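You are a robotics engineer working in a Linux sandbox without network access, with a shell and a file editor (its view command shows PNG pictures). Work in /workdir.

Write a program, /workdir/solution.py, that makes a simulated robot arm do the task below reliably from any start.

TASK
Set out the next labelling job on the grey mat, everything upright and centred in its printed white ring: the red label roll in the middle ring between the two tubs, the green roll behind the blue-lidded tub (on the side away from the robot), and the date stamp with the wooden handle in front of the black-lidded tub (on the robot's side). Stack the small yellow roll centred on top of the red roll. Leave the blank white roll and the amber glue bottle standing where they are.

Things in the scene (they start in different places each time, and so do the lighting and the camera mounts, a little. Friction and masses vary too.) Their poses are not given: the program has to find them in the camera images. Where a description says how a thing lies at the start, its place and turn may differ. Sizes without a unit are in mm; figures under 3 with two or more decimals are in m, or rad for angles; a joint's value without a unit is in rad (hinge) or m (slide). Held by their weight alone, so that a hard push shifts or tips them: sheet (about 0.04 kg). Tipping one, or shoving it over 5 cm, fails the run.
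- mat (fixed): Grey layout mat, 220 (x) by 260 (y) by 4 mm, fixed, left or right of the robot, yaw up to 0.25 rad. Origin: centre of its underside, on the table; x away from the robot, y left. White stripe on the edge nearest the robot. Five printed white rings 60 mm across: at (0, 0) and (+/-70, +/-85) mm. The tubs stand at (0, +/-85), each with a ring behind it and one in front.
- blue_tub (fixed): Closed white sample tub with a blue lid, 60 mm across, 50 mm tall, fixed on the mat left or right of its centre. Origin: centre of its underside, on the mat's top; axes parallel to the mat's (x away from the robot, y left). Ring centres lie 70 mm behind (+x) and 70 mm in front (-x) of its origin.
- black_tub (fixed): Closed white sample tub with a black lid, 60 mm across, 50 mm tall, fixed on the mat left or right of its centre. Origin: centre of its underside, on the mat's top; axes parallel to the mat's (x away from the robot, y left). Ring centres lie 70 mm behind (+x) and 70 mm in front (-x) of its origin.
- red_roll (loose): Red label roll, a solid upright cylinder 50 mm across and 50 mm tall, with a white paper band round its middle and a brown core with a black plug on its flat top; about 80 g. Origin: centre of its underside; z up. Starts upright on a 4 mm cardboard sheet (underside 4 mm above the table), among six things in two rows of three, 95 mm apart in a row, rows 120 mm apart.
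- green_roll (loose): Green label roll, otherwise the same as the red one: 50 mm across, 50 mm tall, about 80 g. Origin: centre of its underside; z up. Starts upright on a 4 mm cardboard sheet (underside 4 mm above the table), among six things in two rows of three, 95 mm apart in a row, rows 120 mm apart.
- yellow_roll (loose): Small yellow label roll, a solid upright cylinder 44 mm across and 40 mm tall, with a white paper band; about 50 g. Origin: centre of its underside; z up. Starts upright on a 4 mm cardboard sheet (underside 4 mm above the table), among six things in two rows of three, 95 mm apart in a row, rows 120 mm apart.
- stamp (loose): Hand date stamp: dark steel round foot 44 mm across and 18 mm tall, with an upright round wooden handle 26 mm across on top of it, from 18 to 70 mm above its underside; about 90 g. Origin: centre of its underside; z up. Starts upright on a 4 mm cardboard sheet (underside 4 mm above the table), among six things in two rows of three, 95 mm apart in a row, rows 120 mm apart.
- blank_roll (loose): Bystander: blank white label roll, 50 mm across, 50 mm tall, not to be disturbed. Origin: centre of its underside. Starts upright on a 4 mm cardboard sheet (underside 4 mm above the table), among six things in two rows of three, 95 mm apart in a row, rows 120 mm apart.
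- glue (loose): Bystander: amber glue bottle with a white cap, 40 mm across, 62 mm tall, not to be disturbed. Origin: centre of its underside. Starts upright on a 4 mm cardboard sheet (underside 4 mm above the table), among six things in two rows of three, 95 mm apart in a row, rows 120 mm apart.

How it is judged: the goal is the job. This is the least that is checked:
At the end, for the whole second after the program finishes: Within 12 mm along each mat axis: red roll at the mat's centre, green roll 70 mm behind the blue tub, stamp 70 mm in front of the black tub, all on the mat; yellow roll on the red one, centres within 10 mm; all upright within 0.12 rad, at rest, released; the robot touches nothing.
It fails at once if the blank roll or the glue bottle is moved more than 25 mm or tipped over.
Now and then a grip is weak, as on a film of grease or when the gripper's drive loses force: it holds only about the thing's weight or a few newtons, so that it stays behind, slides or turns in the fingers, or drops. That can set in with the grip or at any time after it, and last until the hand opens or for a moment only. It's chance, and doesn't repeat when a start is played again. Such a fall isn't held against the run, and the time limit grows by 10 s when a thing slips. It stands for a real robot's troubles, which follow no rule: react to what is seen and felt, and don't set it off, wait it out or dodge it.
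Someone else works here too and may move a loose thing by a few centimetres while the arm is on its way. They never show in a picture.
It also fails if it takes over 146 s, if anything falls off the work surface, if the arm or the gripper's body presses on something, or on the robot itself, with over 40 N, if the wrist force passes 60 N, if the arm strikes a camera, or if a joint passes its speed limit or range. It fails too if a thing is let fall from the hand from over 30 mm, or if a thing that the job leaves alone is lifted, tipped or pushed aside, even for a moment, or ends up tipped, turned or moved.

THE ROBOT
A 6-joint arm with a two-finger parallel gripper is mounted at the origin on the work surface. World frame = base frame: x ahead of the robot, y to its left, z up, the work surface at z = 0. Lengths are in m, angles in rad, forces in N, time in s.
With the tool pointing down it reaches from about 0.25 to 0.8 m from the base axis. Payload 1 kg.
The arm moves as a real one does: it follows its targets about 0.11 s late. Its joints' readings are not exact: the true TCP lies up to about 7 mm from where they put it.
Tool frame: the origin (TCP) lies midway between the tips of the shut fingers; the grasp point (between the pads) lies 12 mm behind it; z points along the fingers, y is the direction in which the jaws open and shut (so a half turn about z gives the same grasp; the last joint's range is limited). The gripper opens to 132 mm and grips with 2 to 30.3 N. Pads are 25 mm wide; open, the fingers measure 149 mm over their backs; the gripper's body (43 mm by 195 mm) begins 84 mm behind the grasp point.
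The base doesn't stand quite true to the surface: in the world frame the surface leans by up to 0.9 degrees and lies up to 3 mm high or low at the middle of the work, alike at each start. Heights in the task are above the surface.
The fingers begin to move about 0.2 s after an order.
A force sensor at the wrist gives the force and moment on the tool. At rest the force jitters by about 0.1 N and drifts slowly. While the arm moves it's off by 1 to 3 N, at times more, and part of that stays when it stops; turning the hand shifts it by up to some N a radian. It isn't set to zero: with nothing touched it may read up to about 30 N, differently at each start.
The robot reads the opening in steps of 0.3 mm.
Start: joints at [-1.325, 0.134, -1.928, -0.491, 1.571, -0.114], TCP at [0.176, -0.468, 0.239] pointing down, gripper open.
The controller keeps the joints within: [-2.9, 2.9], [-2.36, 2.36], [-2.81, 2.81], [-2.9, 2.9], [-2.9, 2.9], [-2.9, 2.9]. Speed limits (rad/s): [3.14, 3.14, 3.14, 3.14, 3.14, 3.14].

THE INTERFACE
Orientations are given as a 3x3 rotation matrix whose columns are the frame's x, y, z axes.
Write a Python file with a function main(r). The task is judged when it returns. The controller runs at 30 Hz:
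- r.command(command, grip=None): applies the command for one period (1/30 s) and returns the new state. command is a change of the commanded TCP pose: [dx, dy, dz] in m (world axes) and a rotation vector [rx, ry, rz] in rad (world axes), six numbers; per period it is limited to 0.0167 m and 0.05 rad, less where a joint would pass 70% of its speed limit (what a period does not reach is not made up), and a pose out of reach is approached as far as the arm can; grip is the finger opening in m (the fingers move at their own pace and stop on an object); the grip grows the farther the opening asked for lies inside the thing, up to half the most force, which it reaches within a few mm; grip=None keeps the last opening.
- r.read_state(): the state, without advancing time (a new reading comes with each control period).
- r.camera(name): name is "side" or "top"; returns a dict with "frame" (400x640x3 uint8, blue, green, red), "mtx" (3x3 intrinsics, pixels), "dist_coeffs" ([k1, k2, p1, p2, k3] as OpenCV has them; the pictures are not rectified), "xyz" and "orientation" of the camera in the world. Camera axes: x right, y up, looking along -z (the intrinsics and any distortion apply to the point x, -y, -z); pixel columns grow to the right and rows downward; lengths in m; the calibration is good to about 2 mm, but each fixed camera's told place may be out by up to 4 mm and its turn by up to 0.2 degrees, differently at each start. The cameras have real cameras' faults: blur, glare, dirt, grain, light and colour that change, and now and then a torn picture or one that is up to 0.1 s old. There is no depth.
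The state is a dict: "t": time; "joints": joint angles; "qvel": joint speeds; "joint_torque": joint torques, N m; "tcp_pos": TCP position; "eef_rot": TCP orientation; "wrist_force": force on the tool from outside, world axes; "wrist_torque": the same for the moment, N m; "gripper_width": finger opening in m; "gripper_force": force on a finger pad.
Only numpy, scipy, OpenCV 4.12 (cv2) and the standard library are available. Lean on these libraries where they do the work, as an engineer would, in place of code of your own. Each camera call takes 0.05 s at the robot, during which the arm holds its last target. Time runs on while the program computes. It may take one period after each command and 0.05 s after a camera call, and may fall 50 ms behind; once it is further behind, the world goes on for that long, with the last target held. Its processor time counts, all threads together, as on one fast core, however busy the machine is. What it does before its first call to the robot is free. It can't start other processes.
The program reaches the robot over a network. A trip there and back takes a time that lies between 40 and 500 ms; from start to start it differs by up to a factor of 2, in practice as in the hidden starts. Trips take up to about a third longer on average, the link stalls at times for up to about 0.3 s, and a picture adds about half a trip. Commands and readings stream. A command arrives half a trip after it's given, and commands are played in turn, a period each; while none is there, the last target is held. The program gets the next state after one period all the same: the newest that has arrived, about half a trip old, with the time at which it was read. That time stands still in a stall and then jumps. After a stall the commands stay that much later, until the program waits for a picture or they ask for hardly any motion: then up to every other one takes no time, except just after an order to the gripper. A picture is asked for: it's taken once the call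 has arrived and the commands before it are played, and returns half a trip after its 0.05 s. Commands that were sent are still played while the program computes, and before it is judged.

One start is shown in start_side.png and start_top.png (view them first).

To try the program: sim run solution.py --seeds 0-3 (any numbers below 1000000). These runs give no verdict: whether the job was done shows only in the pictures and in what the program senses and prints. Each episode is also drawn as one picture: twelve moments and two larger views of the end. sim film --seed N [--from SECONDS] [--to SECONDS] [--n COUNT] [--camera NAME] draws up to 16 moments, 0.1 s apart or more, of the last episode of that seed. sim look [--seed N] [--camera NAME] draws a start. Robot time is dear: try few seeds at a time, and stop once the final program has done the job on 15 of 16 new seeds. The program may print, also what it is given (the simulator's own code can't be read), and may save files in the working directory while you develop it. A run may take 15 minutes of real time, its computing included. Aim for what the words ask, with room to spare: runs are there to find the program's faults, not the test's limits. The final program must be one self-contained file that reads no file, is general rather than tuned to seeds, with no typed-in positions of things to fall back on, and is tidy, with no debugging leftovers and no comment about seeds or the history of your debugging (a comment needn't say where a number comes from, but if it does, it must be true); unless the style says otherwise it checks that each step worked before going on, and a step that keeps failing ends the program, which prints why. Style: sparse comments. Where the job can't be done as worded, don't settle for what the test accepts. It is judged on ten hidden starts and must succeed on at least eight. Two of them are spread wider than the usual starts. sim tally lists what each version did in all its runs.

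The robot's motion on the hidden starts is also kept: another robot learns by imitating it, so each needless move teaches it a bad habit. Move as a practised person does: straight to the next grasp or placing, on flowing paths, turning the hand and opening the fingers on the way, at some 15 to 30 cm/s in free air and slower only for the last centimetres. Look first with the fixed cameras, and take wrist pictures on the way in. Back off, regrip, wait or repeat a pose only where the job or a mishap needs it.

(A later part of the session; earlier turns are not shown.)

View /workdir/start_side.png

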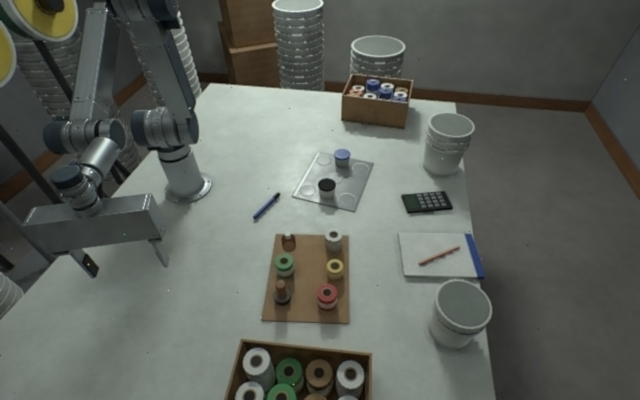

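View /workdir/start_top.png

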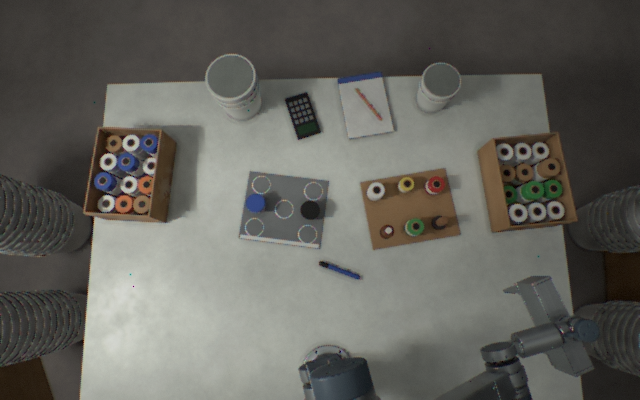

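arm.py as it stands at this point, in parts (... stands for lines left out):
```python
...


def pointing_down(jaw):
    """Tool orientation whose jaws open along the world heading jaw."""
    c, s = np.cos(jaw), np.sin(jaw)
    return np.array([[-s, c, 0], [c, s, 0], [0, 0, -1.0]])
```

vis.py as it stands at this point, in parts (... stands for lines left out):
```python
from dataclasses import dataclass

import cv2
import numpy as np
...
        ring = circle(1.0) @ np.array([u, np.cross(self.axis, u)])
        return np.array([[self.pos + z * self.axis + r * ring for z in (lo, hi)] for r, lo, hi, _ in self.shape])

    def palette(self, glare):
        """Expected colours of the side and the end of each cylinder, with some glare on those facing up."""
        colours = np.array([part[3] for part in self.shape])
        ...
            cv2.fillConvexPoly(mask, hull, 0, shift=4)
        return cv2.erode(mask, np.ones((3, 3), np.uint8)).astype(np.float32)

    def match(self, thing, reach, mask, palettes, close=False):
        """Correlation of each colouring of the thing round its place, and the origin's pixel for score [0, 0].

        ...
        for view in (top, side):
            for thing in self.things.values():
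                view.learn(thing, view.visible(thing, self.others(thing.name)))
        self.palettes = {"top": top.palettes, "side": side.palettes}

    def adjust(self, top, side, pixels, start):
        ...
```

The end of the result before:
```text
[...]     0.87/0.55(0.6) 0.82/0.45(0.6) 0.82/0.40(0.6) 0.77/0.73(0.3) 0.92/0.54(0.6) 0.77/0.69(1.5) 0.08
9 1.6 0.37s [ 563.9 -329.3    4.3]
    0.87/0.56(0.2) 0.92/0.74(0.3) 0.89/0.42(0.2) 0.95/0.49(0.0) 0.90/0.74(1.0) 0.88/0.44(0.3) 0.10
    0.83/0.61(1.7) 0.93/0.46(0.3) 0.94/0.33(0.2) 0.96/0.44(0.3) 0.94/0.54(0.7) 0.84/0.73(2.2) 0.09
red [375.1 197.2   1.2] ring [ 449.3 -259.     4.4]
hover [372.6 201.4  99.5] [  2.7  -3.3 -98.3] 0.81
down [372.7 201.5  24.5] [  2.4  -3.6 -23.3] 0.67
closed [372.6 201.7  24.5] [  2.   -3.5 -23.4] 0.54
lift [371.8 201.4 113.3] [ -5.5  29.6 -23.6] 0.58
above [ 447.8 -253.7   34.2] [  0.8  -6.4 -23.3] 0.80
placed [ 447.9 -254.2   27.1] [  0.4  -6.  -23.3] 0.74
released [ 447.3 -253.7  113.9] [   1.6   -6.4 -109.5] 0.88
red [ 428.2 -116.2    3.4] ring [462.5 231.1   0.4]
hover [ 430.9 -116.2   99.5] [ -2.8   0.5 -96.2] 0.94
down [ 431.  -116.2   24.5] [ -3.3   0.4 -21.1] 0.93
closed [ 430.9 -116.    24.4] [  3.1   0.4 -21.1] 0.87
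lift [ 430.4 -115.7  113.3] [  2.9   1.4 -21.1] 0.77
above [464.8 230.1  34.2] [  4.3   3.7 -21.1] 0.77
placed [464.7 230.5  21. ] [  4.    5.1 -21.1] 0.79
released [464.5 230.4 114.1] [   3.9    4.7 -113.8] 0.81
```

```bash
cd /workdir; sed -i 's/^SURFACE = .*/SURFACE = (-0.002, -0.008, -0.0078)  # table height at (0.5, 0), and its slopes along x and y/' vis.py
cat > arm.py <<'E'


DT = 1 / 30
SPEED, ACCEL, TURN_RATE = 0.28, 0.8, 1.1
TCP_BIAS = np.array([0.0, 0.0, -0.0034])  # the arm's reading less the TCP's place as the cameras see it
FINGER = 0.0085


def pointing_down(jaw):
    """Tool orientation whose jaws open along the world heading jaw."""
    c, s = np.cos(jaw), np.sin(jaw)
    return Rotation.from_matrix([[-s, c, 0], [c, s, 0], [0, 0, -1.0]])


def box(xs, ys, zs):
    return np.array([(x, y, z) for x in xs for y in ys for z in zs])


def hand_points(opening):
    """Points on the fingertips and on the underside of the gripper's body, in the tool frame."""
    inner, outer = opening / 2, opening / 2 + FINGER
    return np.r_[box((-0.0125, 0, 0.0125), (-outer, -inner, inner, outer), (0,)),
                 box((-0.022, 0.022), np.linspace(-0.098, 0.098, 7), (-0.096,))]


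def gaps(points, obstacles):
    """Gap between each set of points and each obstacle; room above an obstacle counts for less."""
    out = []
    for thing in obstacles:
        apart = []
        for centre, radius, top in thing.columns():
            offset = points - centre
            apart.append(np.maximum(np.hypot(offset[..., 0], offset[..., 1]) - radius, 0.7 * (points[..., 2] - top)))
        out.append(np.min(apart, 0).min(-1))
    return np.stack(out, -1)


def rounded(corners, blend):
    """Evenly spaced points along a polyline whose corners are cut by arcs."""
    corners = [p for i, p in enumerate(corners) if i == 0 or np.linalg.norm(p - corners[i - 1]) > 1e-4]
    out = [corners[0]]
    u = np.linspace(0, 1, 60)[:, None]
    for i in range(1, len(corners) - 1):
        a, b, c = corners[i - 1:i + 2]
        shares = (1.0 if i == 1 else 0.5, 1.0 if i == len(corners) - 2 else 0.5)
        ends = [b + (p - b) * min(share, blend / np.linalg.norm(p - b)) for p, share in zip((a, c), shares)]
        out.extend((1 - u) ** 2 * ends[0] + 2 * u * (1 - u) * b + u ** 2 * ends[1])
    out = np.array([*out, corners[-1]])
    along = np.r_[0, np.cumsum(np.linalg.norm(np.diff(out, axis=0), axis=1))]
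    even = np.linspace(0, along[-1], max(int(along[-1] / 0.003), 30))
    return np.array([np.interp(even, along, column) for column in out.T]).T


def smoothstep(u):
    u = np.clip(u, 0, 1)
    return u * u * (3 - 2 * u)


def timing(path, angles, speed, arrival):
    """The fractional index into the path for each control period."""
    steps = np.diff(path, axis=0)
    ds = np.maximum(np.hypot(np.linalg.norm(steps, axis=1), np.diff(angles) * 0.8 * SPEED / TURN_RATE), 1e-6)
    s = np.r_[0, np.cumsum(ds)]
    bend = np.linalg.norm(np.diff(steps / ds[:, None], axis=0), axis=1) / ds[1:]
    v = np.r_[0, np.minimum(speed, np.sqrt(1.5 * ACCEL / (bend + 1e-6))), 0]
    v = np.minimum(v, arrival + 4 * (s[-1] - s))
    v = np.sqrt((v ** 2 + 2 * ACCEL * np.abs(s[:, None] - s)).min(1))
    t = np.r_[0, np.cumsum(2 * ds / (v[1:] + v[:-1]))]
    along = np.interp(np.arange(-2, np.ceil(t[-1] / DT) + 4) * DT, t, s)
    return np.interp(np.convolve(along, np.ones(3) / 3, "valid")[2:], s, np.arange(len(s)))


class Arm:
    """Streams poses to the robot; pos, rot and opening are the last ones ordered."""

    def __init__(self, robot):
        self.robot = robot
        self.state = robot.read_state()
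        self.pos = self.tcp
        self.rot = Rotation.from_matrix(self.state["eef_rot"])
        self.opening = self.width

    @property
    def tcp(self):
        return self.state["tcp_pos"] - TCP_BIAS

    @property
    def width(self):
        return self.state["gripper_width"]

    @property
    def upward_force(self):
        return self.state["wrist_force"][2]

    @property
    def jaw(self):
        """The jaws' heading, unwrapped as the last joint has it."""
        y = self.rot.apply([0, 1, 0])
        rough = self.state["joints"][0] - self.state["joints"][5] - np.pi / 2
        return rough + (np.arctan2(y[1], y[0]) - rough + np.pi) % (2 * np.pi) - np.pi

    def step(self, pos, rot, opening=None):
        if opening == self.opening:
            opening = None
        self.state = self.robot.command(np.r_[pos - self.pos, (rot * self.rot.inv()).as_rotvec()], opening)
        self.pos, self.rot = pos, rot
        self.opening = self.opening if opening is None else opening

    def wait(self, periods, until=lambda: False, opening=None):
        """Hold the pose; True if the condition came about in time."""
        for _ in range(periods):
            self.step(self.pos, self.rot, opening)
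            if until():
                return True
        return False

    def picture(self, camera):
        shot = self.robot.camera(camera)
        self.state = self.robot.read_state()
        return shot

    def follow(self, path, rot=None, turned=None, openings=None, speed=SPEED, arrival=0.1, stop=None, brake=0):
        """Run along a path; turned is the share of the turn made at each point. False if stop cut it short."""
        start = self.rot
        turn = np.zeros(3) if rot is None else (rot * start.inv()).as_rotvec()
        turned = np.linspace(0, 1, len(path)) if turned is None else turned
        table, knots = np.c_[path, turned], np.arange(len(path))

        def go(index):
            *pos, share = (np.interp(index, knots, column) for column in table.T)
            opening = None if openings is None else openings[int(index)]
            self.step(np.array(pos), Rotation.from_rotvec(share * turn) * start, opening)

        indices = timing(path, turned * np.linalg.norm(turn), speed, arrival)
        for tick, index in enumerate(indices):
            go(index)
            if stop and stop():
                for later in tick + np.cumsum(np.linspace(1, 0, brake + 2)[1:-1]):
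                    go(np.interp(later, np.arange(len(indices)), indices))
                return False
        return True

    def descend(self, goal, **how):
        """Go down to a place, making up any sideways difference first."""
        over = np.r_[goal[:2], self.pos[2] - min(0.015, 0.5 * (self.pos[2] - goal[2]))]
        return self.follow(rounded([self.pos, over, goal], 0.015), **how)

    def travel(self, goal, rot, obstacles, opening=None, load=None, stop=None):
        """Swing over to a pose on the lowest arc that clears the obstacles; load is points in the tool frame."""
        opening = self.opening if opening is None else opening
        turn = (rot * self.rot.inv()).as_rotvec()
        span = np.linalg.norm((goal - self.pos)[:2])
        for level, blend in product(goal[2] + np.arange(0.01 if span > 0.06 else 0, 0.2, 0.008), (0.12, 0.06)):
            path = rounded([self.pos, np.r_[self.pos[:2], max(level, self.pos[2])], np.r_[goal[:2], level], goal], blend)
            gone = np.linalg.norm((path - self.pos)[:, :2], axis=1)
            progress = gone / span if span > 0.06 else np.linspace(-0.3, 1, len(path))
            turned = smoothstep((progress - 0.04) / 0.92)
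            openings = np.where(progress > 0.25, opening, self.opening)
            sizes = {size: hand_points(size) if load is None else np.r_[hand_points(self.width), load]
                     for size in (opening, self.opening)}
            frames = (Rotation.from_rotvec(turned[::2, None] * turn) * self.rot).as_matrix()
            points = path[::2, None] + np.einsum("nij,npj->npi", frames, [sizes[size] for size in openings[::2]])
            gap = gaps(points, obstacles)
            out, left = gone[::2, None], span - gone[::2, None]
            wanted = np.minimum(0.02, np.minimum(gap[0] + 0.15 * out, gap[-1] + 0.15 * left)) - 0.002
            if (gap >= wanted).all():
                break
        return self.follow(path, rot, turned, openings, stop=stop, brake=8)

    def solids(self):
        """Convex outlines of the fingers, the gripper's body and the wrist, which hide what is behind them."""
        inner, outer = self.width / 2, self.width / 2 + FINGER
        parts = [box((-0.0125, 0.0125), (side * inner, side * outer), (0, -0.1)) for side in (-1, 1)]
        parts.append(box((-0.024, 0.024), (-0.1, 0.1), (-0.088, -0.17)))
        parts.append(box((-0.035, 0.035), (-0.035, 0.035), (-0.17, -0.28)))
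        parts = [self.tcp + self.rot.apply(part) for part in parts]
        heading = self.state["joints"][0]
        inward = -np.array([np.cos(heading), np.sin(heading), 0])
        forearm = parts[-1] + 0.2 * inward
        return parts + [np.r_[parts[-1], forearm], np.r_[forearm, forearm + 0.15 * inward + 0.4 * UP]]
E
cat > job.py <<'E'


JOBS = ("red", "green", "stamp", "yellow")
GRIPS = {"red": (0.05, 0.019), "green": (0.05, 0.019), "yellow": (0.044, 0.015), "stamp": (0.026, 0.032)}
TOLERANCE = {"red": 0.006, "green": 0.007, "stamp": 0.007, "yellow": 0.006}
LOOK_HEIGHT = 0.03  # of a carried thing above its place, when it is checked
ATTEMPTS = 5


def apart(a, b):
    return np.linalg.norm((a - b)[:2])


class Job:
    def __init__(self, robot):
        self.arm = Arm(robot)
        self.scene = self.first_look()
        self.things = self.scene.things
        self.unconfirmed = set()

    def say(self, text):
        print(f"{self.arm.state['t']:5.1f} s  {text}")

    def first_look(self):
        for _ in range(ATTEMPTS):
            try:
                scene = Scene(self.arm.picture("top"), self.arm.picture("side"))
                if scene.misfit < 8:
                    return scene
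                trouble = "the two cameras disagree"
            except Mishap as why:
                trouble = str(why)
            self.say(trouble)
        raise Failure(trouble)

    def view(self, camera):
        return self.scene.view(camera, self.arm.picture(camera))

    def target(self, name):
        red = self.things["red"]
        return red.pos + red.height * UP if name == "yellow" else self.scene.rings[name]

    def in_place(self, name):
        thing, target = self.things[name], self.target(name)
        return thing.upright and apart(thing.pos, target) < TOLERANCE[name] and abs(thing.pos[2] - target[2]) < 0.01

    def next_move(self):
        """The thing to move next and where to, or None when all are in place."""
        for name in JOBS:
            if self.in_place(name):
                continue
            thing, target = self.things[name], self.target(name)
            for other in (self.things[n] for n in JOBS if n != name):
                on_top = other.pos[2] > thing.pos[2] + 0.03 and apart(other.pos, thing.pos) < 0.04
                in_way = other.pos[2] > target[2] - 0.02 and apart(other.pos, target) < 0.06
                if on_top or in_way:
                    return other.name, self.scene.free_spot(other.name)
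            return name, target
        return None

    def track(self, view, names):
        """Update the things' places from a picture and return the names of those that were seen."""
        seen = set()
        solids = self.arm.solids()
        for name in names:
            thing, others = self.things[name], self.scene.others(name)
            if view.exposed(thing, others, solids) < 0.3:
                continue
            found, score = view.locate(thing, 0.008, others, solids)
            shifted = False
            if score < 0.8:
                far, far_score = view.locate(thing, 0.08, others, solids)
                shifted = far_score > max(0.72, score + 0.15)
                if shifted:
                    found, score = far, far_score
                    self.say(f"{name} has moved by {1000 * apart(found.pos, thing.pos):.0f} mm")
            DBG(f"track {name} {score:.2f} exp {view.exposed(thing, others, solids):.2f} d {1000*(found.pos-thing.pos)[:2]}")
            if score > 0.62:
                seen.add(name)
                if shifted or name in JOBS:
                    self.things[name] = found
        self.unconfirmed -= seen
        return seen

    def check(self, needed, also=()):
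        """See the needed things, with the top camera if the side one cannot."""
        missing = set(needed) - self.track(self.view("side"), [n for n in LOOSE if n in needed or n in also])
        if missing:
            missing -= self.track(self.view("top"), sorted(missing))
        if missing:
            self.unconfirmed |= missing
            raise Mishap(f"{' and '.join(sorted(missing))} not seen where expected")

    def choose_grip(self, name, tip, liked, margins):
        """Jaw heading and opening that keep the fingers clear of the neighbours, near the liked heading."""
        others = self.scene.others(name)
        bearing = np.arctan2(tip[1], tip[0]) - 0.12
        choices = []
        for jaw, margin in product(liked + np.radians(np.arange(-90, 91, 7.5)), margins):
            if abs(bearing - jaw - np.pi / 2) < 2.7 and abs(jaw - self.arm.jaw) < 2.8:
                opening = GRIPS[name][0] + 2 * margin
                gap = gaps(tip + pointing_down(jaw).apply(hand_points(opening)), others).min()
                merit = min(gap, 0.015) + 0.6 * min(margin, gap) - 0.004 * abs(jaw - liked)
                choices.append((merit, gap, jaw, opening))
        _, gap, jaw, opening = max(choices)
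        DBG(f"grip {name} gap {gap*1000:.0f} jaw {np.degrees(jaw):.0f} open {opening*1000:.0f}")
        if gap < 0.002:
            raise Mishap(f"no room for the fingers round {name}")
        return jaw, opening

    def broadside(self, pos):
        """The jaw heading that lets the side camera look between the fingers."""
        sight = pos - self.scene.side_eye
        across = np.arctan2(sight[1], sight[0]) + np.pi / 2
        return across + np.pi * np.round((-np.pi - across) / np.pi)

    def approach(self, name, target):
        """Hover over the thing and look at it again; returns the grasp's place, heading and opening."""
        arm = self.arm
        depth = GRIPS[name][1] * UP
        liked = self.choose_grip(name, target + depth, self.broadside(target), (0.008,))[0]
        for _ in range(ATTEMPTS):
            thing = self.things[name]
            jaw, opening = self.choose_grip(name, thing.pos + depth, liked, (0.018, 0.014, 0.01, 0.007))
            everything = self.scene.others()
            top = max(t.top for t in everything if apart(t.pos, thing.pos) < 0.1)
            arm.travel(np.r_[thing.pos[:2], top + 0.016], pointing_down(jaw), everything, opening)
            self.check(self.unconfirmed | {name}, [n for n in LOOSE if apart(self.things[n].pos, thing.pos) < 0.17])
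            tip = self.things[name].pos + depth
            room = gaps(tip + arm.rot.apply(hand_points(opening)), self.scene.others(name)).min()
            planned = gaps(thing.pos + depth + arm.rot.apply(hand_points(opening)),
                           [t for t in everything if t.name != name]).min()
            if apart(tip, thing.pos) < 0.008 and room > min(planned - 0.003, 0.008):
                return tip
            liked = jaw
        raise Mishap(f"{name} does not stay still")

    def close_on(self, name, size):
        """Close the fingers until they hold the thing firmly."""
        arm = self.arm
        opening = arm.opening
        for _ in range(2):
            widths = []

            def closed():
                widths.append(arm.width)
                return arm.width < size + 0.004 and (arm.state["gripper_force"] > 10 or widths[-6:].count(arm.width) == 6)

            arm.wait(60, closed, size - 0.012)
            fits = abs(arm.width - size) < 0.004
            if fits and arm.state["gripper_force"] > 8:
                return
            self.say(f"poor grip on {name}: {1000 * arm.width:.0f} mm, {arm.state['gripper_force']:.0f} N")
            self.open_to(opening)
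            if not fits:
                break
        raise Mishap(f"no firm grip on {name}")

    def open_to(self, opening):
        arm = self.arm
        enough = (arm.width + opening) / 2
        if not arm.wait(60, lambda: arm.width >= min(enough, opening - 0.001), opening):
            raise Failure("the fingers do not open")

    def lower(self, goal, size, **how):
        """Go down until the goal or a lasting contact; True if the goal was reached."""
        arm = self.arm
        for _ in range(3):
            rest = arm.upward_force
            if arm.descend(goal, stop=lambda: arm.upward_force > rest + 5 or arm.width < size - 0.005, **how):
                return True
            touched = arm.tcp[2]
            arm.follow(rounded([arm.pos, np.r_[arm.pos[:2], max(touched - 0.0005, arm.pos[2])]], 0))
            if not arm.wait(8, lambda: arm.upward_force < rest + 1.5) or arm.width < size - 0.005:
                break
        return False

    def pick(self, name, target):
        """Grasp the thing and return where its underside is from the TCP."""
        tip = self.approach(name, target)
        if self.next_move()[0] != name:
            return None
        self.lower(tip, 0, arrival=0.04)
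        if self.arm.pos[2] > tip[2] + 0.008:
            raise Mishap(f"the fingers struck something on the way down to {name}")
        self.close_on(name, GRIPS[name][0])
        return self.things[name].pos - self.arm.pos

    def sight_load(self, name, hang):
        """How far the carried thing is from where it should hang: sideways, and down from slipping."""
        expected = Thing(name, self.arm.tcp + hang)
        view = self.view("side")
        expected.pos = self.arm.tcp + hang
        others, solids = self.scene.others(name), self.arm.solids()
        found, score = view.locate(expected, 0.008, others, solids)
        if score < 0.75:
            far, far_score = view.locate(expected, 0.03, others, solids)
            if far_score > score + 0.1:
                found, score = far, far_score
        sight = expected.pos - view.eye
        away = np.r_[sight[:2], 0] / np.linalg.norm(sight[:2])
        error = (found.pos - expected.pos) * [1, 1, 0]
        beyond = error @ away
        sideways = error - beyond * away
        DBG(f"load {name} {score:.2f} exp {view.exposed(expected, others, solids):.2f} at {1000*expected.pos[:2]} jaw {np.degrees(self.arm.jaw):.0f} err {1000*error[:2]} lag {1000*(self.arm.tcp-self.arm.pos)}")
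        if score < 0.6 or np.linalg.norm(sideways) > 0.012 or beyond > 0.01:
            return np.zeros(3), None
        if beyond < -0.007:
            return sideways, beyond * sight[2] / np.linalg.norm(sight[:2])
        return error, 0.0

    def place(self, name, target, hang):
        arm = self.arm
        size = GRIPS[name][0]
        others = self.scene.others(name)
        jaw, opening = self.choose_grip(name, target - hang, self.broadside(target), (0.008,))
        load = arm.rot.inv().apply(hang + np.c_[np.r_[circle(self.things[name].radius, 12), [[0, 0]]], np.zeros(13)])
        self.unconfirmed.add(name)

        def lost():
            return arm.width < size - 0.005

        if not arm.travel(target - hang + LOOK_HEIGHT * UP, pointing_down(jaw), others, load=load, stop=lost) \
                or arm.wait(3, lost):
            raise Mishap(f"{name} slipped out of the fingers")
        error, sag = self.sight_load(name, hang)
        if sag:
            self.say(f"{name} has slid {1000 * sag:.0f} mm down in the fingers")
        goal = target - hang - error - 0.001 * UP
        self.lower(goal, size, arrival=0.015, speed={0.0: SPEED, None: 0.05}.get(sag, 0.02))
        self.things[name] = Thing(name, target)
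        self.open_to(opening)

    def rise(self):
        """Lift the open hand clear of everything near it."""
        arm = self.arm
        top = max([t.top for t in self.scene.others() if apart(t.pos, arm.pos) < 0.12] + [0.05])
        if arm.pos[2] < top + 0.04:
            arm.follow(rounded([arm.pos, np.r_[arm.pos[:2], top + 0.05]], 0))

    def search(self):
        """Find the things whose places are in doubt, drawing the arm back if it hides them."""
        arm = self.arm
        self.rise()
        for attempt in range(3):
            if attempt == 1:
                aside = np.array([0.2, np.copysign(0.28, arm.pos[1]), 0.17])
                arm.travel(aside, pointing_down(-np.pi + (aside[1] > 0) * 0.7), self.scene.others(*self.unconfirmed))
            arm.wait(6, opening=max(arm.opening, 0.07))
            top, side = self.view("top"), self.view("side")
            for name in sorted(self.unconfirmed):
                thing, score = self.scene.search(name, top, side, arm.solids(), self.unconfirmed)
                DBG(f"search {name} {score:.2f} {thing.pos*1000} {thing.axis}")
                if score > (0.7, 0.66, 0.6)[attempt]:
                    self.things[name] = thing
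                    self.unconfirmed.remove(name)
            if not self.unconfirmed:
                return
        raise Failure(f"{' and '.join(sorted(self.unconfirmed))} cannot be found")

    def run(self):
        attempts = Counter()
        while True:
            move = self.next_move()
            try:
                if move is None:
                    self.rise()
                    self.check(self.unconfirmed | {"green", "stamp", "yellow"}, ["red"])
                    if self.next_move() is None:
                        return
                    continue
                name = move[0]
                attempts[name] += 1
                if attempts[name] > ATTEMPTS:
                    raise Failure(f"{name} is not in place after {ATTEMPTS} attempts")
                if not self.things[name].upright:
                    raise Failure(f"{name} has fallen over")
                hang = self.pick(*move)
                if hang is not None:
                    self.place(*self.next_move(), hang)
                    self.say(f"{name} set down")
            except Mishap as why:
                self.say(why)
                attempts["mishaps"] += 1
                if attempts["mishaps"] > 2 * ATTEMPTS:
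                    raise Failure(f"too many mishaps, the last: {why}") from None
                self.unconfirmed |= {move[0]} if move else set()
                self.search()


def main(r):
    try:
        job = Job(r)
        job.run()
    except Failure as why:
        print(f"Stopped: {why}")
        return
    offsets = (f"{name} {1000 * apart(job.things[name].pos, job.target(name)):.1f} mm" for name in JOBS)
    job.say(f"done; off centre as seen: {', '.join(offsets)}")
E
python3 - <<'E'
s=open('vis.py').read()
s=s.replace("from dataclasses import dataclass\n","from collections import Counter\nfrom dataclasses import dataclass\nfrom itertools import product\n")
s=s.replace('''    def palette(self''','''    def columns(self):
        """Upright cylinders that enclose the thing: centre, radius and the height of the top."""
        if self.upright:
            return [(self.pos, r, self.pos[2] + hi) for r, lo, hi, _ in self.shape if hi > lo]
        middle = self.pos + self.axis * self.height / 2
        return [(middle, np.hypot(self.radius, self.height / 2), middle[2] + self.radius)]

    @property
    def top(self):
        return max(column[2] for column in self.columns())

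    def palette(self''')
s=s.replace('''    def match(''','''    def exposed(self, thing, others, solids):
        """The share of the thing that is in sight."""
        shares, origin = self.sprite(thing)
        shift = np.c_[np.eye(2), origin - self.project(thing.pos)]
        seen = cv2.warpAffine(self.visible(thing, others, solids), shift, shares.shape[1::-1])
        return (seen * shares.sum(2)).sum() / shares.sum()

    def match(''')
s=s.replace('''        self.palettes = {"top"''','''        self.side_eye = side.eye
        self.palettes = {"top"''')
s+='''
    def support(self, pos):
        """Height above the table of the mat or the sheet at a place."""
        on_mat = (np.abs((pos[:2] - self.mat[:2]) @ turn2(self.mat[2])) < [0.11, 0.13]).all()
        on_sheet = cv2.pointPolygonTest(self.sheet.astype(np.float32), tuple(pos[:2]), False) > 0
        return PAD if on_mat or on_sheet else 0.0

    def free_spot(self, name):
        """The place on the sheet that is farthest from the other things."""
        a, b, _, d = self.sheet
        spots = np.array([on_table(a + u * (b - a) + v * (d - a)) for u, v in product(np.linspace(0.2, 0.8, 9), repeat=2)])
        return spots[gaps(spots[:, None], self.others(name)).min(1).argmax()]

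    def search(self, name, top, side, solids, doubtful):
        """Look for a thing all over the work area with both cameras."""
        others = self.others(name, *doubtful)
        area = np.array([[WORK[0], -0.5], [WORK[1], -0.5], [WORK[1], 0.5], [WORK[0], 0.5]])
        fits = []
        for y in (-0.33, 0, 0.33):
            for first, second in ((top, side), (side, top)):
                thing, _ = first.locate(Thing(name, on_table((0.5, y))), 0.27, others, solids, area)
                thing = Thing(name, on_table(thing.pos, self.support(thing.pos)))
                thing, score = first.locate(thing, 0.008, others, solids)
                other_score = second.locate(thing, 0.006, others, solids)[1] if second.exposed(thing, others, solids) > 0.4 else score - 0.2
                fits.append((thing, (score + other_score) / 2))
        return max(fits, key=lambda fit: fit[1])
'''
open('vis.py','w').write(s)
E
cat > dev_tail.py <<'E'

import pickle, os
np.set_printoptions(precision=1,suppress=True,linewidth=200)
def DBG(s): print('      .',s)
_main=main
class Rec:
    def __init__(s,r): s.r=r; s.f=None; s.buf=[]
    def read_state(s): return s.r.read_state()
    def flush(s):
        if s.f:
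            for b in s.buf: pickle.dump(b,s.f)
            s.f.flush(); s.buf=[]
    def command(s,c,g=None):
        st=s.r.command(c,g); s.buf.append(('cmd',c,g,st))
        if len(s.buf)>10: s.flush()
        return st
    def camera(s,n):
        c=s.r.camera(n)
        if s.f is None:
            tag='%05d'%(int(abs(c['xyz'][0])*1e7)%100000); print('log',tag); s.f=open(f'd/r{tag}.pkl','wb')
        s.buf.append(('cam',n,c,s.r.read_state())); s.flush(); return c
def main(r):
    R=Rec(r)
    try: _main(R)
    finally: R.flush()
E
cat > build.sh <<'E'
cat vis.py arm.py job.py dev_tail.py > dev.py
cat vis.py arm.py job.py | grep -v '^ *DBG(' > solution.py
E
sh build.sh; sim run dev.py --seeds 0-2
```

```text
seed 0: ran (40.66 s, 1.42 s of it while the program computed)
  peaks (forces smoothed over 0.04 s; joint_speed as a share of its limit): {'wrist_N': 14.4, 'joint_speed': 0.34}
  printed:
    log 78077
          . grip red gap 36 jaw -170 open 66
          . grip red gap 38 jaw -170 open 86
          . track red 0.94 exp 0.96 d [-0.1  0.5]
          . track green 0.75 exp 1.00 d [-0.2  0.1]
          . track yellow 0.94 exp 1.00 d [ 0.1 -0.4]
          . track blank 0.98 exp 1.00 d [ 0.2 -0.6]
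          . track glue 0.84 exp 1.00 d [ 0.3 -2. ]
          . grip red gap 36 jaw -170 open 66
      5.3 s  red slipped out of the fingers
          . search red 0.81 [ 428.4 -114.5    3.5] [0. 0. 1.]
          . grip red gap 36 jaw -170 open 66
          . grip red gap 38 jaw -170 open 86
          . track red 0.93 exp 0.97 d [-0.1 -0.3]
          . track green 0.75 exp 1.00 d [0. 0.]
          . track yellow 0.93 exp 1.00 d [-0.   0.1]
          . track blank 0.97 exp 1.00 d [ 0.2 -0.6]
          . track glue 0.84 exp 1.00 d [ 0.3 -1.9]
          . grip red gap 36 jaw -170 open 66
          . load red 0.75 exp 0.79 at [463.4 230.1] jaw -170 err [3.9 4. ] lag [ 1.  -1.1  1.9]
     12.4 s  red set down
          . grip green gap 15 jaw -138 open 66
          . grip green gap 32 jaw -138 open 86
          . track red 0.82 exp 0.79 d [ 0.4 -0.4]
          . track green 0.91 exp 1.00 d [ 0.2 -0.5]
          . track yellow 0.87 exp 0.35 d [-1.7 -1.8]
          . track blank 0.98 exp 1.00 d [ 0.2 -0.6]
          . track stamp 0.90 exp 1.00 d [-0.2  0.4]
          . grip green gap 15 jaw -138 open 66
          . load green 0.63 exp 0.48 at [548.9 297.3] jaw -138 err [-0.7  2.5] lag [ 0.1 -2.2  1. ]
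     20.8 s  green set down
          . grip stamp gap 17 jaw -134 open 42
          . grip stamp gap 31 jaw -134 open 62
          . track green 0.56 exp 1.00 d [-18.7   7.6]
          . track stamp 0.87 exp 1.00 d [-0.1  0.3]
          . track green 0.78 exp 1.00 d [4.6 2.6]
          . grip stamp gap 17 jaw -134 open 42
          . load stamp 0.81 exp 0.44 at [376.9 162.1] jaw -134 err [2.9 1.2] lag [ 0.8 -0.7  1.9]
     30.7 s  stamp set down
          . grip yellow gap 10 jaw -170 open 60
          . grip yellow gap 44 jaw -170 open 80
          . track yellow 0.95 exp 1.00 d [1.8 1.5]
          . track blank 0.98 exp 1.00 d [ 0.2 -0.6]
          . track glue 0.84 exp 1.00 d [ 0.4 -2.4]
          . track stamp 0.81 exp 0.83 d [0.6 1.4]
          . grip yellow gap 10 jaw -170 open 60
          . load yellow 0.75 exp 0.79 at [462.2 230. ] jaw -170 err [4.  3.8] lag [-0.6 -0.7  0.4]
     38.3 s  yellow set down
          . track red 0.82 exp 0.34 d [-0.  -0.3]
          . track green 0.70 exp 1.00 d [-0.9  1.1]
          . track yellow 0.83 exp 1.00 d [ 0.7 -1.3]
          . track stamp 0.82 exp 1.00 d [ 0.7 -1. ]
     39.2 s  done; off centre as seen: red 0.8 mm, green 5.2 mm, stamp 1.3 mm, yellow 1.2 mm
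seed 1: ran (37.6 s, 0.95 s of it while the program computed)
  peaks (forces smoothed over 0.04 s; joint_speed as a share of its limit): {'wrist_N': 15.4, 'joint_speed': 0.41}
  printed:
    log 28425
          . grip red gap 44 jaw -160 open 66
          . grip red gap 18 jaw -160 open 86
          . track red 0.82 exp 1.00 d [0.5 0.3]
          . track green 0.82 exp 1.00 d [0.2 0.9]
          . track yellow 0.94 exp 0.66 d [-0.  -0.4]
          . track blank 0.89 exp 0.83 d [ 0.2 -0.2]
          . grip red gap 44 jaw -160 open 66
          . load red 0.79 exp 0.78 at [ 449.3 -258. ] jaw -160 err [ 2.  -0.4] lag [-0.   0.9  1.1]
      9.3 s  red set down
          . grip green gap 15 jaw -114 open 66
          . grip green gap 17 jaw -114 open 86
          . track red 0.87 exp 0.97 d [ 0.5 -1.2]
          . track green 0.91 exp 0.80 d [-0.4 -0.7]
          . track yellow 0.79 exp 0.40 d [ 3.6 -3. ]
          . track blank 0.71 exp 0.31 d [ 4.3 -7.6]
          . grip green gap 15 jaw -114 open 66
          . load green 0.65 exp 0.32 at [ 535.  -327.7] jaw -114 err [2.4 2.9] lag [0.3 0.9 1.3]
     17.2 s  green set down
          . grip stamp gap 15 jaw -117 open 42
          . grip stamp gap 32 jaw -117 open 62
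          . track green 0.84 exp 1.00 d [-1.4 -1.9]
          . track yellow 0.87 exp 1.00 d [-3.3  2.6]
          . track blank 0.90 exp 1.00 d [ 0.2 -0.4]
          . track glue 0.86 exp 1.00 d [-2.   9.2]
          . track stamp 0.81 exp 0.72 d [-0.5 -0.8]
          . grip stamp gap 15 jaw -117 open 42
          . load stamp 0.66 exp 0.41 at [ 364.9 -189.1] jaw -117 err [1.7 0.5] lag [0.9 0.3 1.9]
     27.0 s  stamp set down
          . grip yellow gap 10 jaw -160 open 60
          . grip yellow gap 18 jaw -160 open 80
          . track yellow 0.95 exp 1.00 d [-0.1  0.2]
          . track blank 0.89 exp 1.00 d [0.4 0.2]
          . track glue 0.79 exp 0.80 d [-1.6  2.1]
          . track stamp 0.76 exp 1.00 d [ 1.1 -1. ]
          . grip yellow gap 10 jaw -160 open 60
          . load yellow 0.84 exp 0.85 at [ 449.5 -258.8] jaw -160 err [ 1.4 -0.2] lag [-0.4  1.4  0.1]
     35.2 s  yellow set down
          . track red 0.61 exp 0.36 d [-0.5 -0.2]
          . track green 0.77 exp 1.00 d [0.1 0.1]
          . track yellow 0.94 exp 1.00 d [ 0.5 -0.9]
          . track stamp 0.79 exp 0.63 d [0.7 0.1]
     36.1 s  done; off centre as seen: red 1.3 mm, green 2.3 mm, stamp 2.0 mm, yellow 1.0 mm
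seed 2: ran (38.91 s, 0.95 s of it while the program computed)
  peaks (forces smoothed over 0.04 s; joint_speed as a share of its limit): {'wrist_N': 8.97, 'joint_speed': 0.33}
  printed:
    log 25275
          . grip red gap 37 jaw -170 open 66
          . grip red gap 17 jaw -147 open 78
          . track red 0.79 exp 1.00 d [-0.1  0.1]
          . track yellow 0.94 exp 1.00 d [-0.  -0.6]
          . track blank 0.93 exp 1.00 d [ 0.1 -0.2]
          . track stamp 0.88 exp 1.00 d [-0.9  0.5]
          . grip red gap 37 jaw -170 open 66
          . load red 0.77 exp 0.82 at [445.7 303. ] jaw -170 err [3.4 5. ] lag [-0.9 -0.2  1.3]
      8.8 s  red set down
          . grip green gap 15 jaw -135 open 66
          . grip green gap 25 jaw -135 open 86
          . track red 0.88 exp 0.78 d [2.5 1.9]
          . track green 0.92 exp 1.00 d [-0.4 -0.5]
          . track yellow 0.93 exp 0.52 d [-0.4 -0.3]
          . track glue 0.98 exp 1.00 d [-0.1 -0.3]
          . track stamp 0.89 exp 1.00 d [-0.2  0.5]
          . grip green gap 15 jaw -135 open 66
          . load green 0.67 exp 0.49 at [501.1 205.7] jaw -135 err [1.8 3.1] lag [ 0.2 -1.6  1.5]
     18.0 s  green set down
          . grip stamp gap 15 jaw -138 open 42
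          . grip stamp gap 15 jaw -138 open 54
          . track green 0.75 exp 1.00 d [1.9 5.7]
          . track yellow 0.96 exp 0.92 d [0.4 0.4]
          . track blank 0.90 exp 0.80 d [-0.6 -0.7]
          . track glue 0.93 exp 1.00 d [ 0.  -0.6]
          . track stamp 0.88 exp 1.00 d [ 0.4 -0. ]
          . grip stamp gap 15 jaw -138 open 42
          . load stamp 0.85 exp 0.44 at [393.7 398.5] jaw -138 err [2.6 8.8] lag [ 1.3 -0.6  2. ]
     27.2 s  stamp set down
          . grip yellow gap 10 jaw -170 open 60
          . grip yellow gap 44 jaw -170 open 80
          . track yellow 0.97 exp 1.00 d [ 0.  -0.1]
          . track blank 0.91 exp 0.96 d [-0.  -0.2]
          . track glue 0.95 exp 1.00 d [ 0.  -0.3]
          . track stamp 0.84 exp 0.97 d [ 3.  -5.1]
          . grip yellow gap 10 jaw -170 open 60
          . load yellow 0.68 exp 0.76 at [448. 304.] jaw -170 err [6.1 5. ] lag [-1.2 -1.1  0.1]
     36.5 s  yellow set down
          . track red 0.77 exp 0.33 d [0.4 0.4]
          . track green 0.76 exp 1.00 d [ 0.5 -1.8]
          . track yellow 0.78 exp 1.00 d [-0.8 -1.1]
          . track stamp 0.80 exp 0.70 d [-0.3  1.1]
     37.4 s  done; off centre as seen: red 3.7 mm, green 4.6 mm, stamp 4.9 mm, yellow 1.8 mm
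seed 0 drawn, picture: /workdir/pics/film_17_0.png
seed 1 drawn, picture: /workdir/pics/film_17_1.png
seed 2 drawn, picture: /workdir/pics/film_17_2.png
3 run
```

View /workdir/pics/film_17_0.png

View /workdir/pics/film_17_2.png

```bash
cd /workdir; cat > lg.py <<'E'
import pickle,numpy as np,cv2
def load(tag):
    L=[];f=open(f'd/r{tag}.pkl','rb')
    try:
        while 1:L.append(pickle.load(f))
    except Exception: return L
def plot(tag,t0=0,t1=999,out='d/z.png'):
    L=load(tag); S=[e[3] for e in L if t0<=e[3]['t']<=t1]; t=np.array([s['t'] for s in S]); P=np.array([s['tcp_pos'] for s in S])
    v=np.r_[0,0,0,np.linalg.norm(P[3:]-P[:-3],axis=1)/np.maximum(t[3:]-t[:-3],1e-3)]
    ch=[('z',P[:,2],0,.2),('speed',v,0,.35),('width',[s['gripper_width'] for s in S],0,.1),('gf',[s['gripper_force'] for s in S],0,20),('fz',[s['wrist_force'][2]-S[0]['wrist_force'][2] for s in S],-5,25)]
    im=np.full((1200,1600,3),255,np.uint8); X=lambda a:(np.array(a)-t[0])/(t[-1]-t[0])*1590
    for k in range(int(t[0])+1,int(t[-1])+1): cv2.line(im,(int(X(k)),0),(int(X(k)),850),(225,)*3); cv2.putText(im,str(k),(int(X(k)),865),0,.4,(0,0,0))
    for e in L:
        if e[0]=='cam' and t0<=e[3]['t']<=t1: cv2.line(im,(int(X(e[3]['t'])),0),(int(X(e[3]['t'])),850),(0,0,255))
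    for i,(n,y,lo,hi) in enumerate(ch):
        cv2.polylines(im,[np.c_[X(t),170*(i+1)-(np.array(y)-lo)/(hi-lo)*165].astype(np.int32)],False,(150,0,0),1,cv2.LINE_AA); cv2.putText(im,f'{n} {lo}..{hi}',(5,170*i+15),0,.5,(0,0,0)); cv2.line(im,(0,170*(i+1)),(1600,170*(i+1)),(0,0,0))
    cv2.polylines(im,[np.c_[800-P[:,1]*1500,1190-P[:,2]*1500].astype(np.int32)],False,(0,100,0),1,cv2.LINE_AA)
    cv2.imwrite(out,im)
if __name__=='__main__':
    import sys; plot(sys.argv[1],*map(float,sys.argv[2:]))
E
python3 lg.py 78077
```

View /workdir/d/z.png

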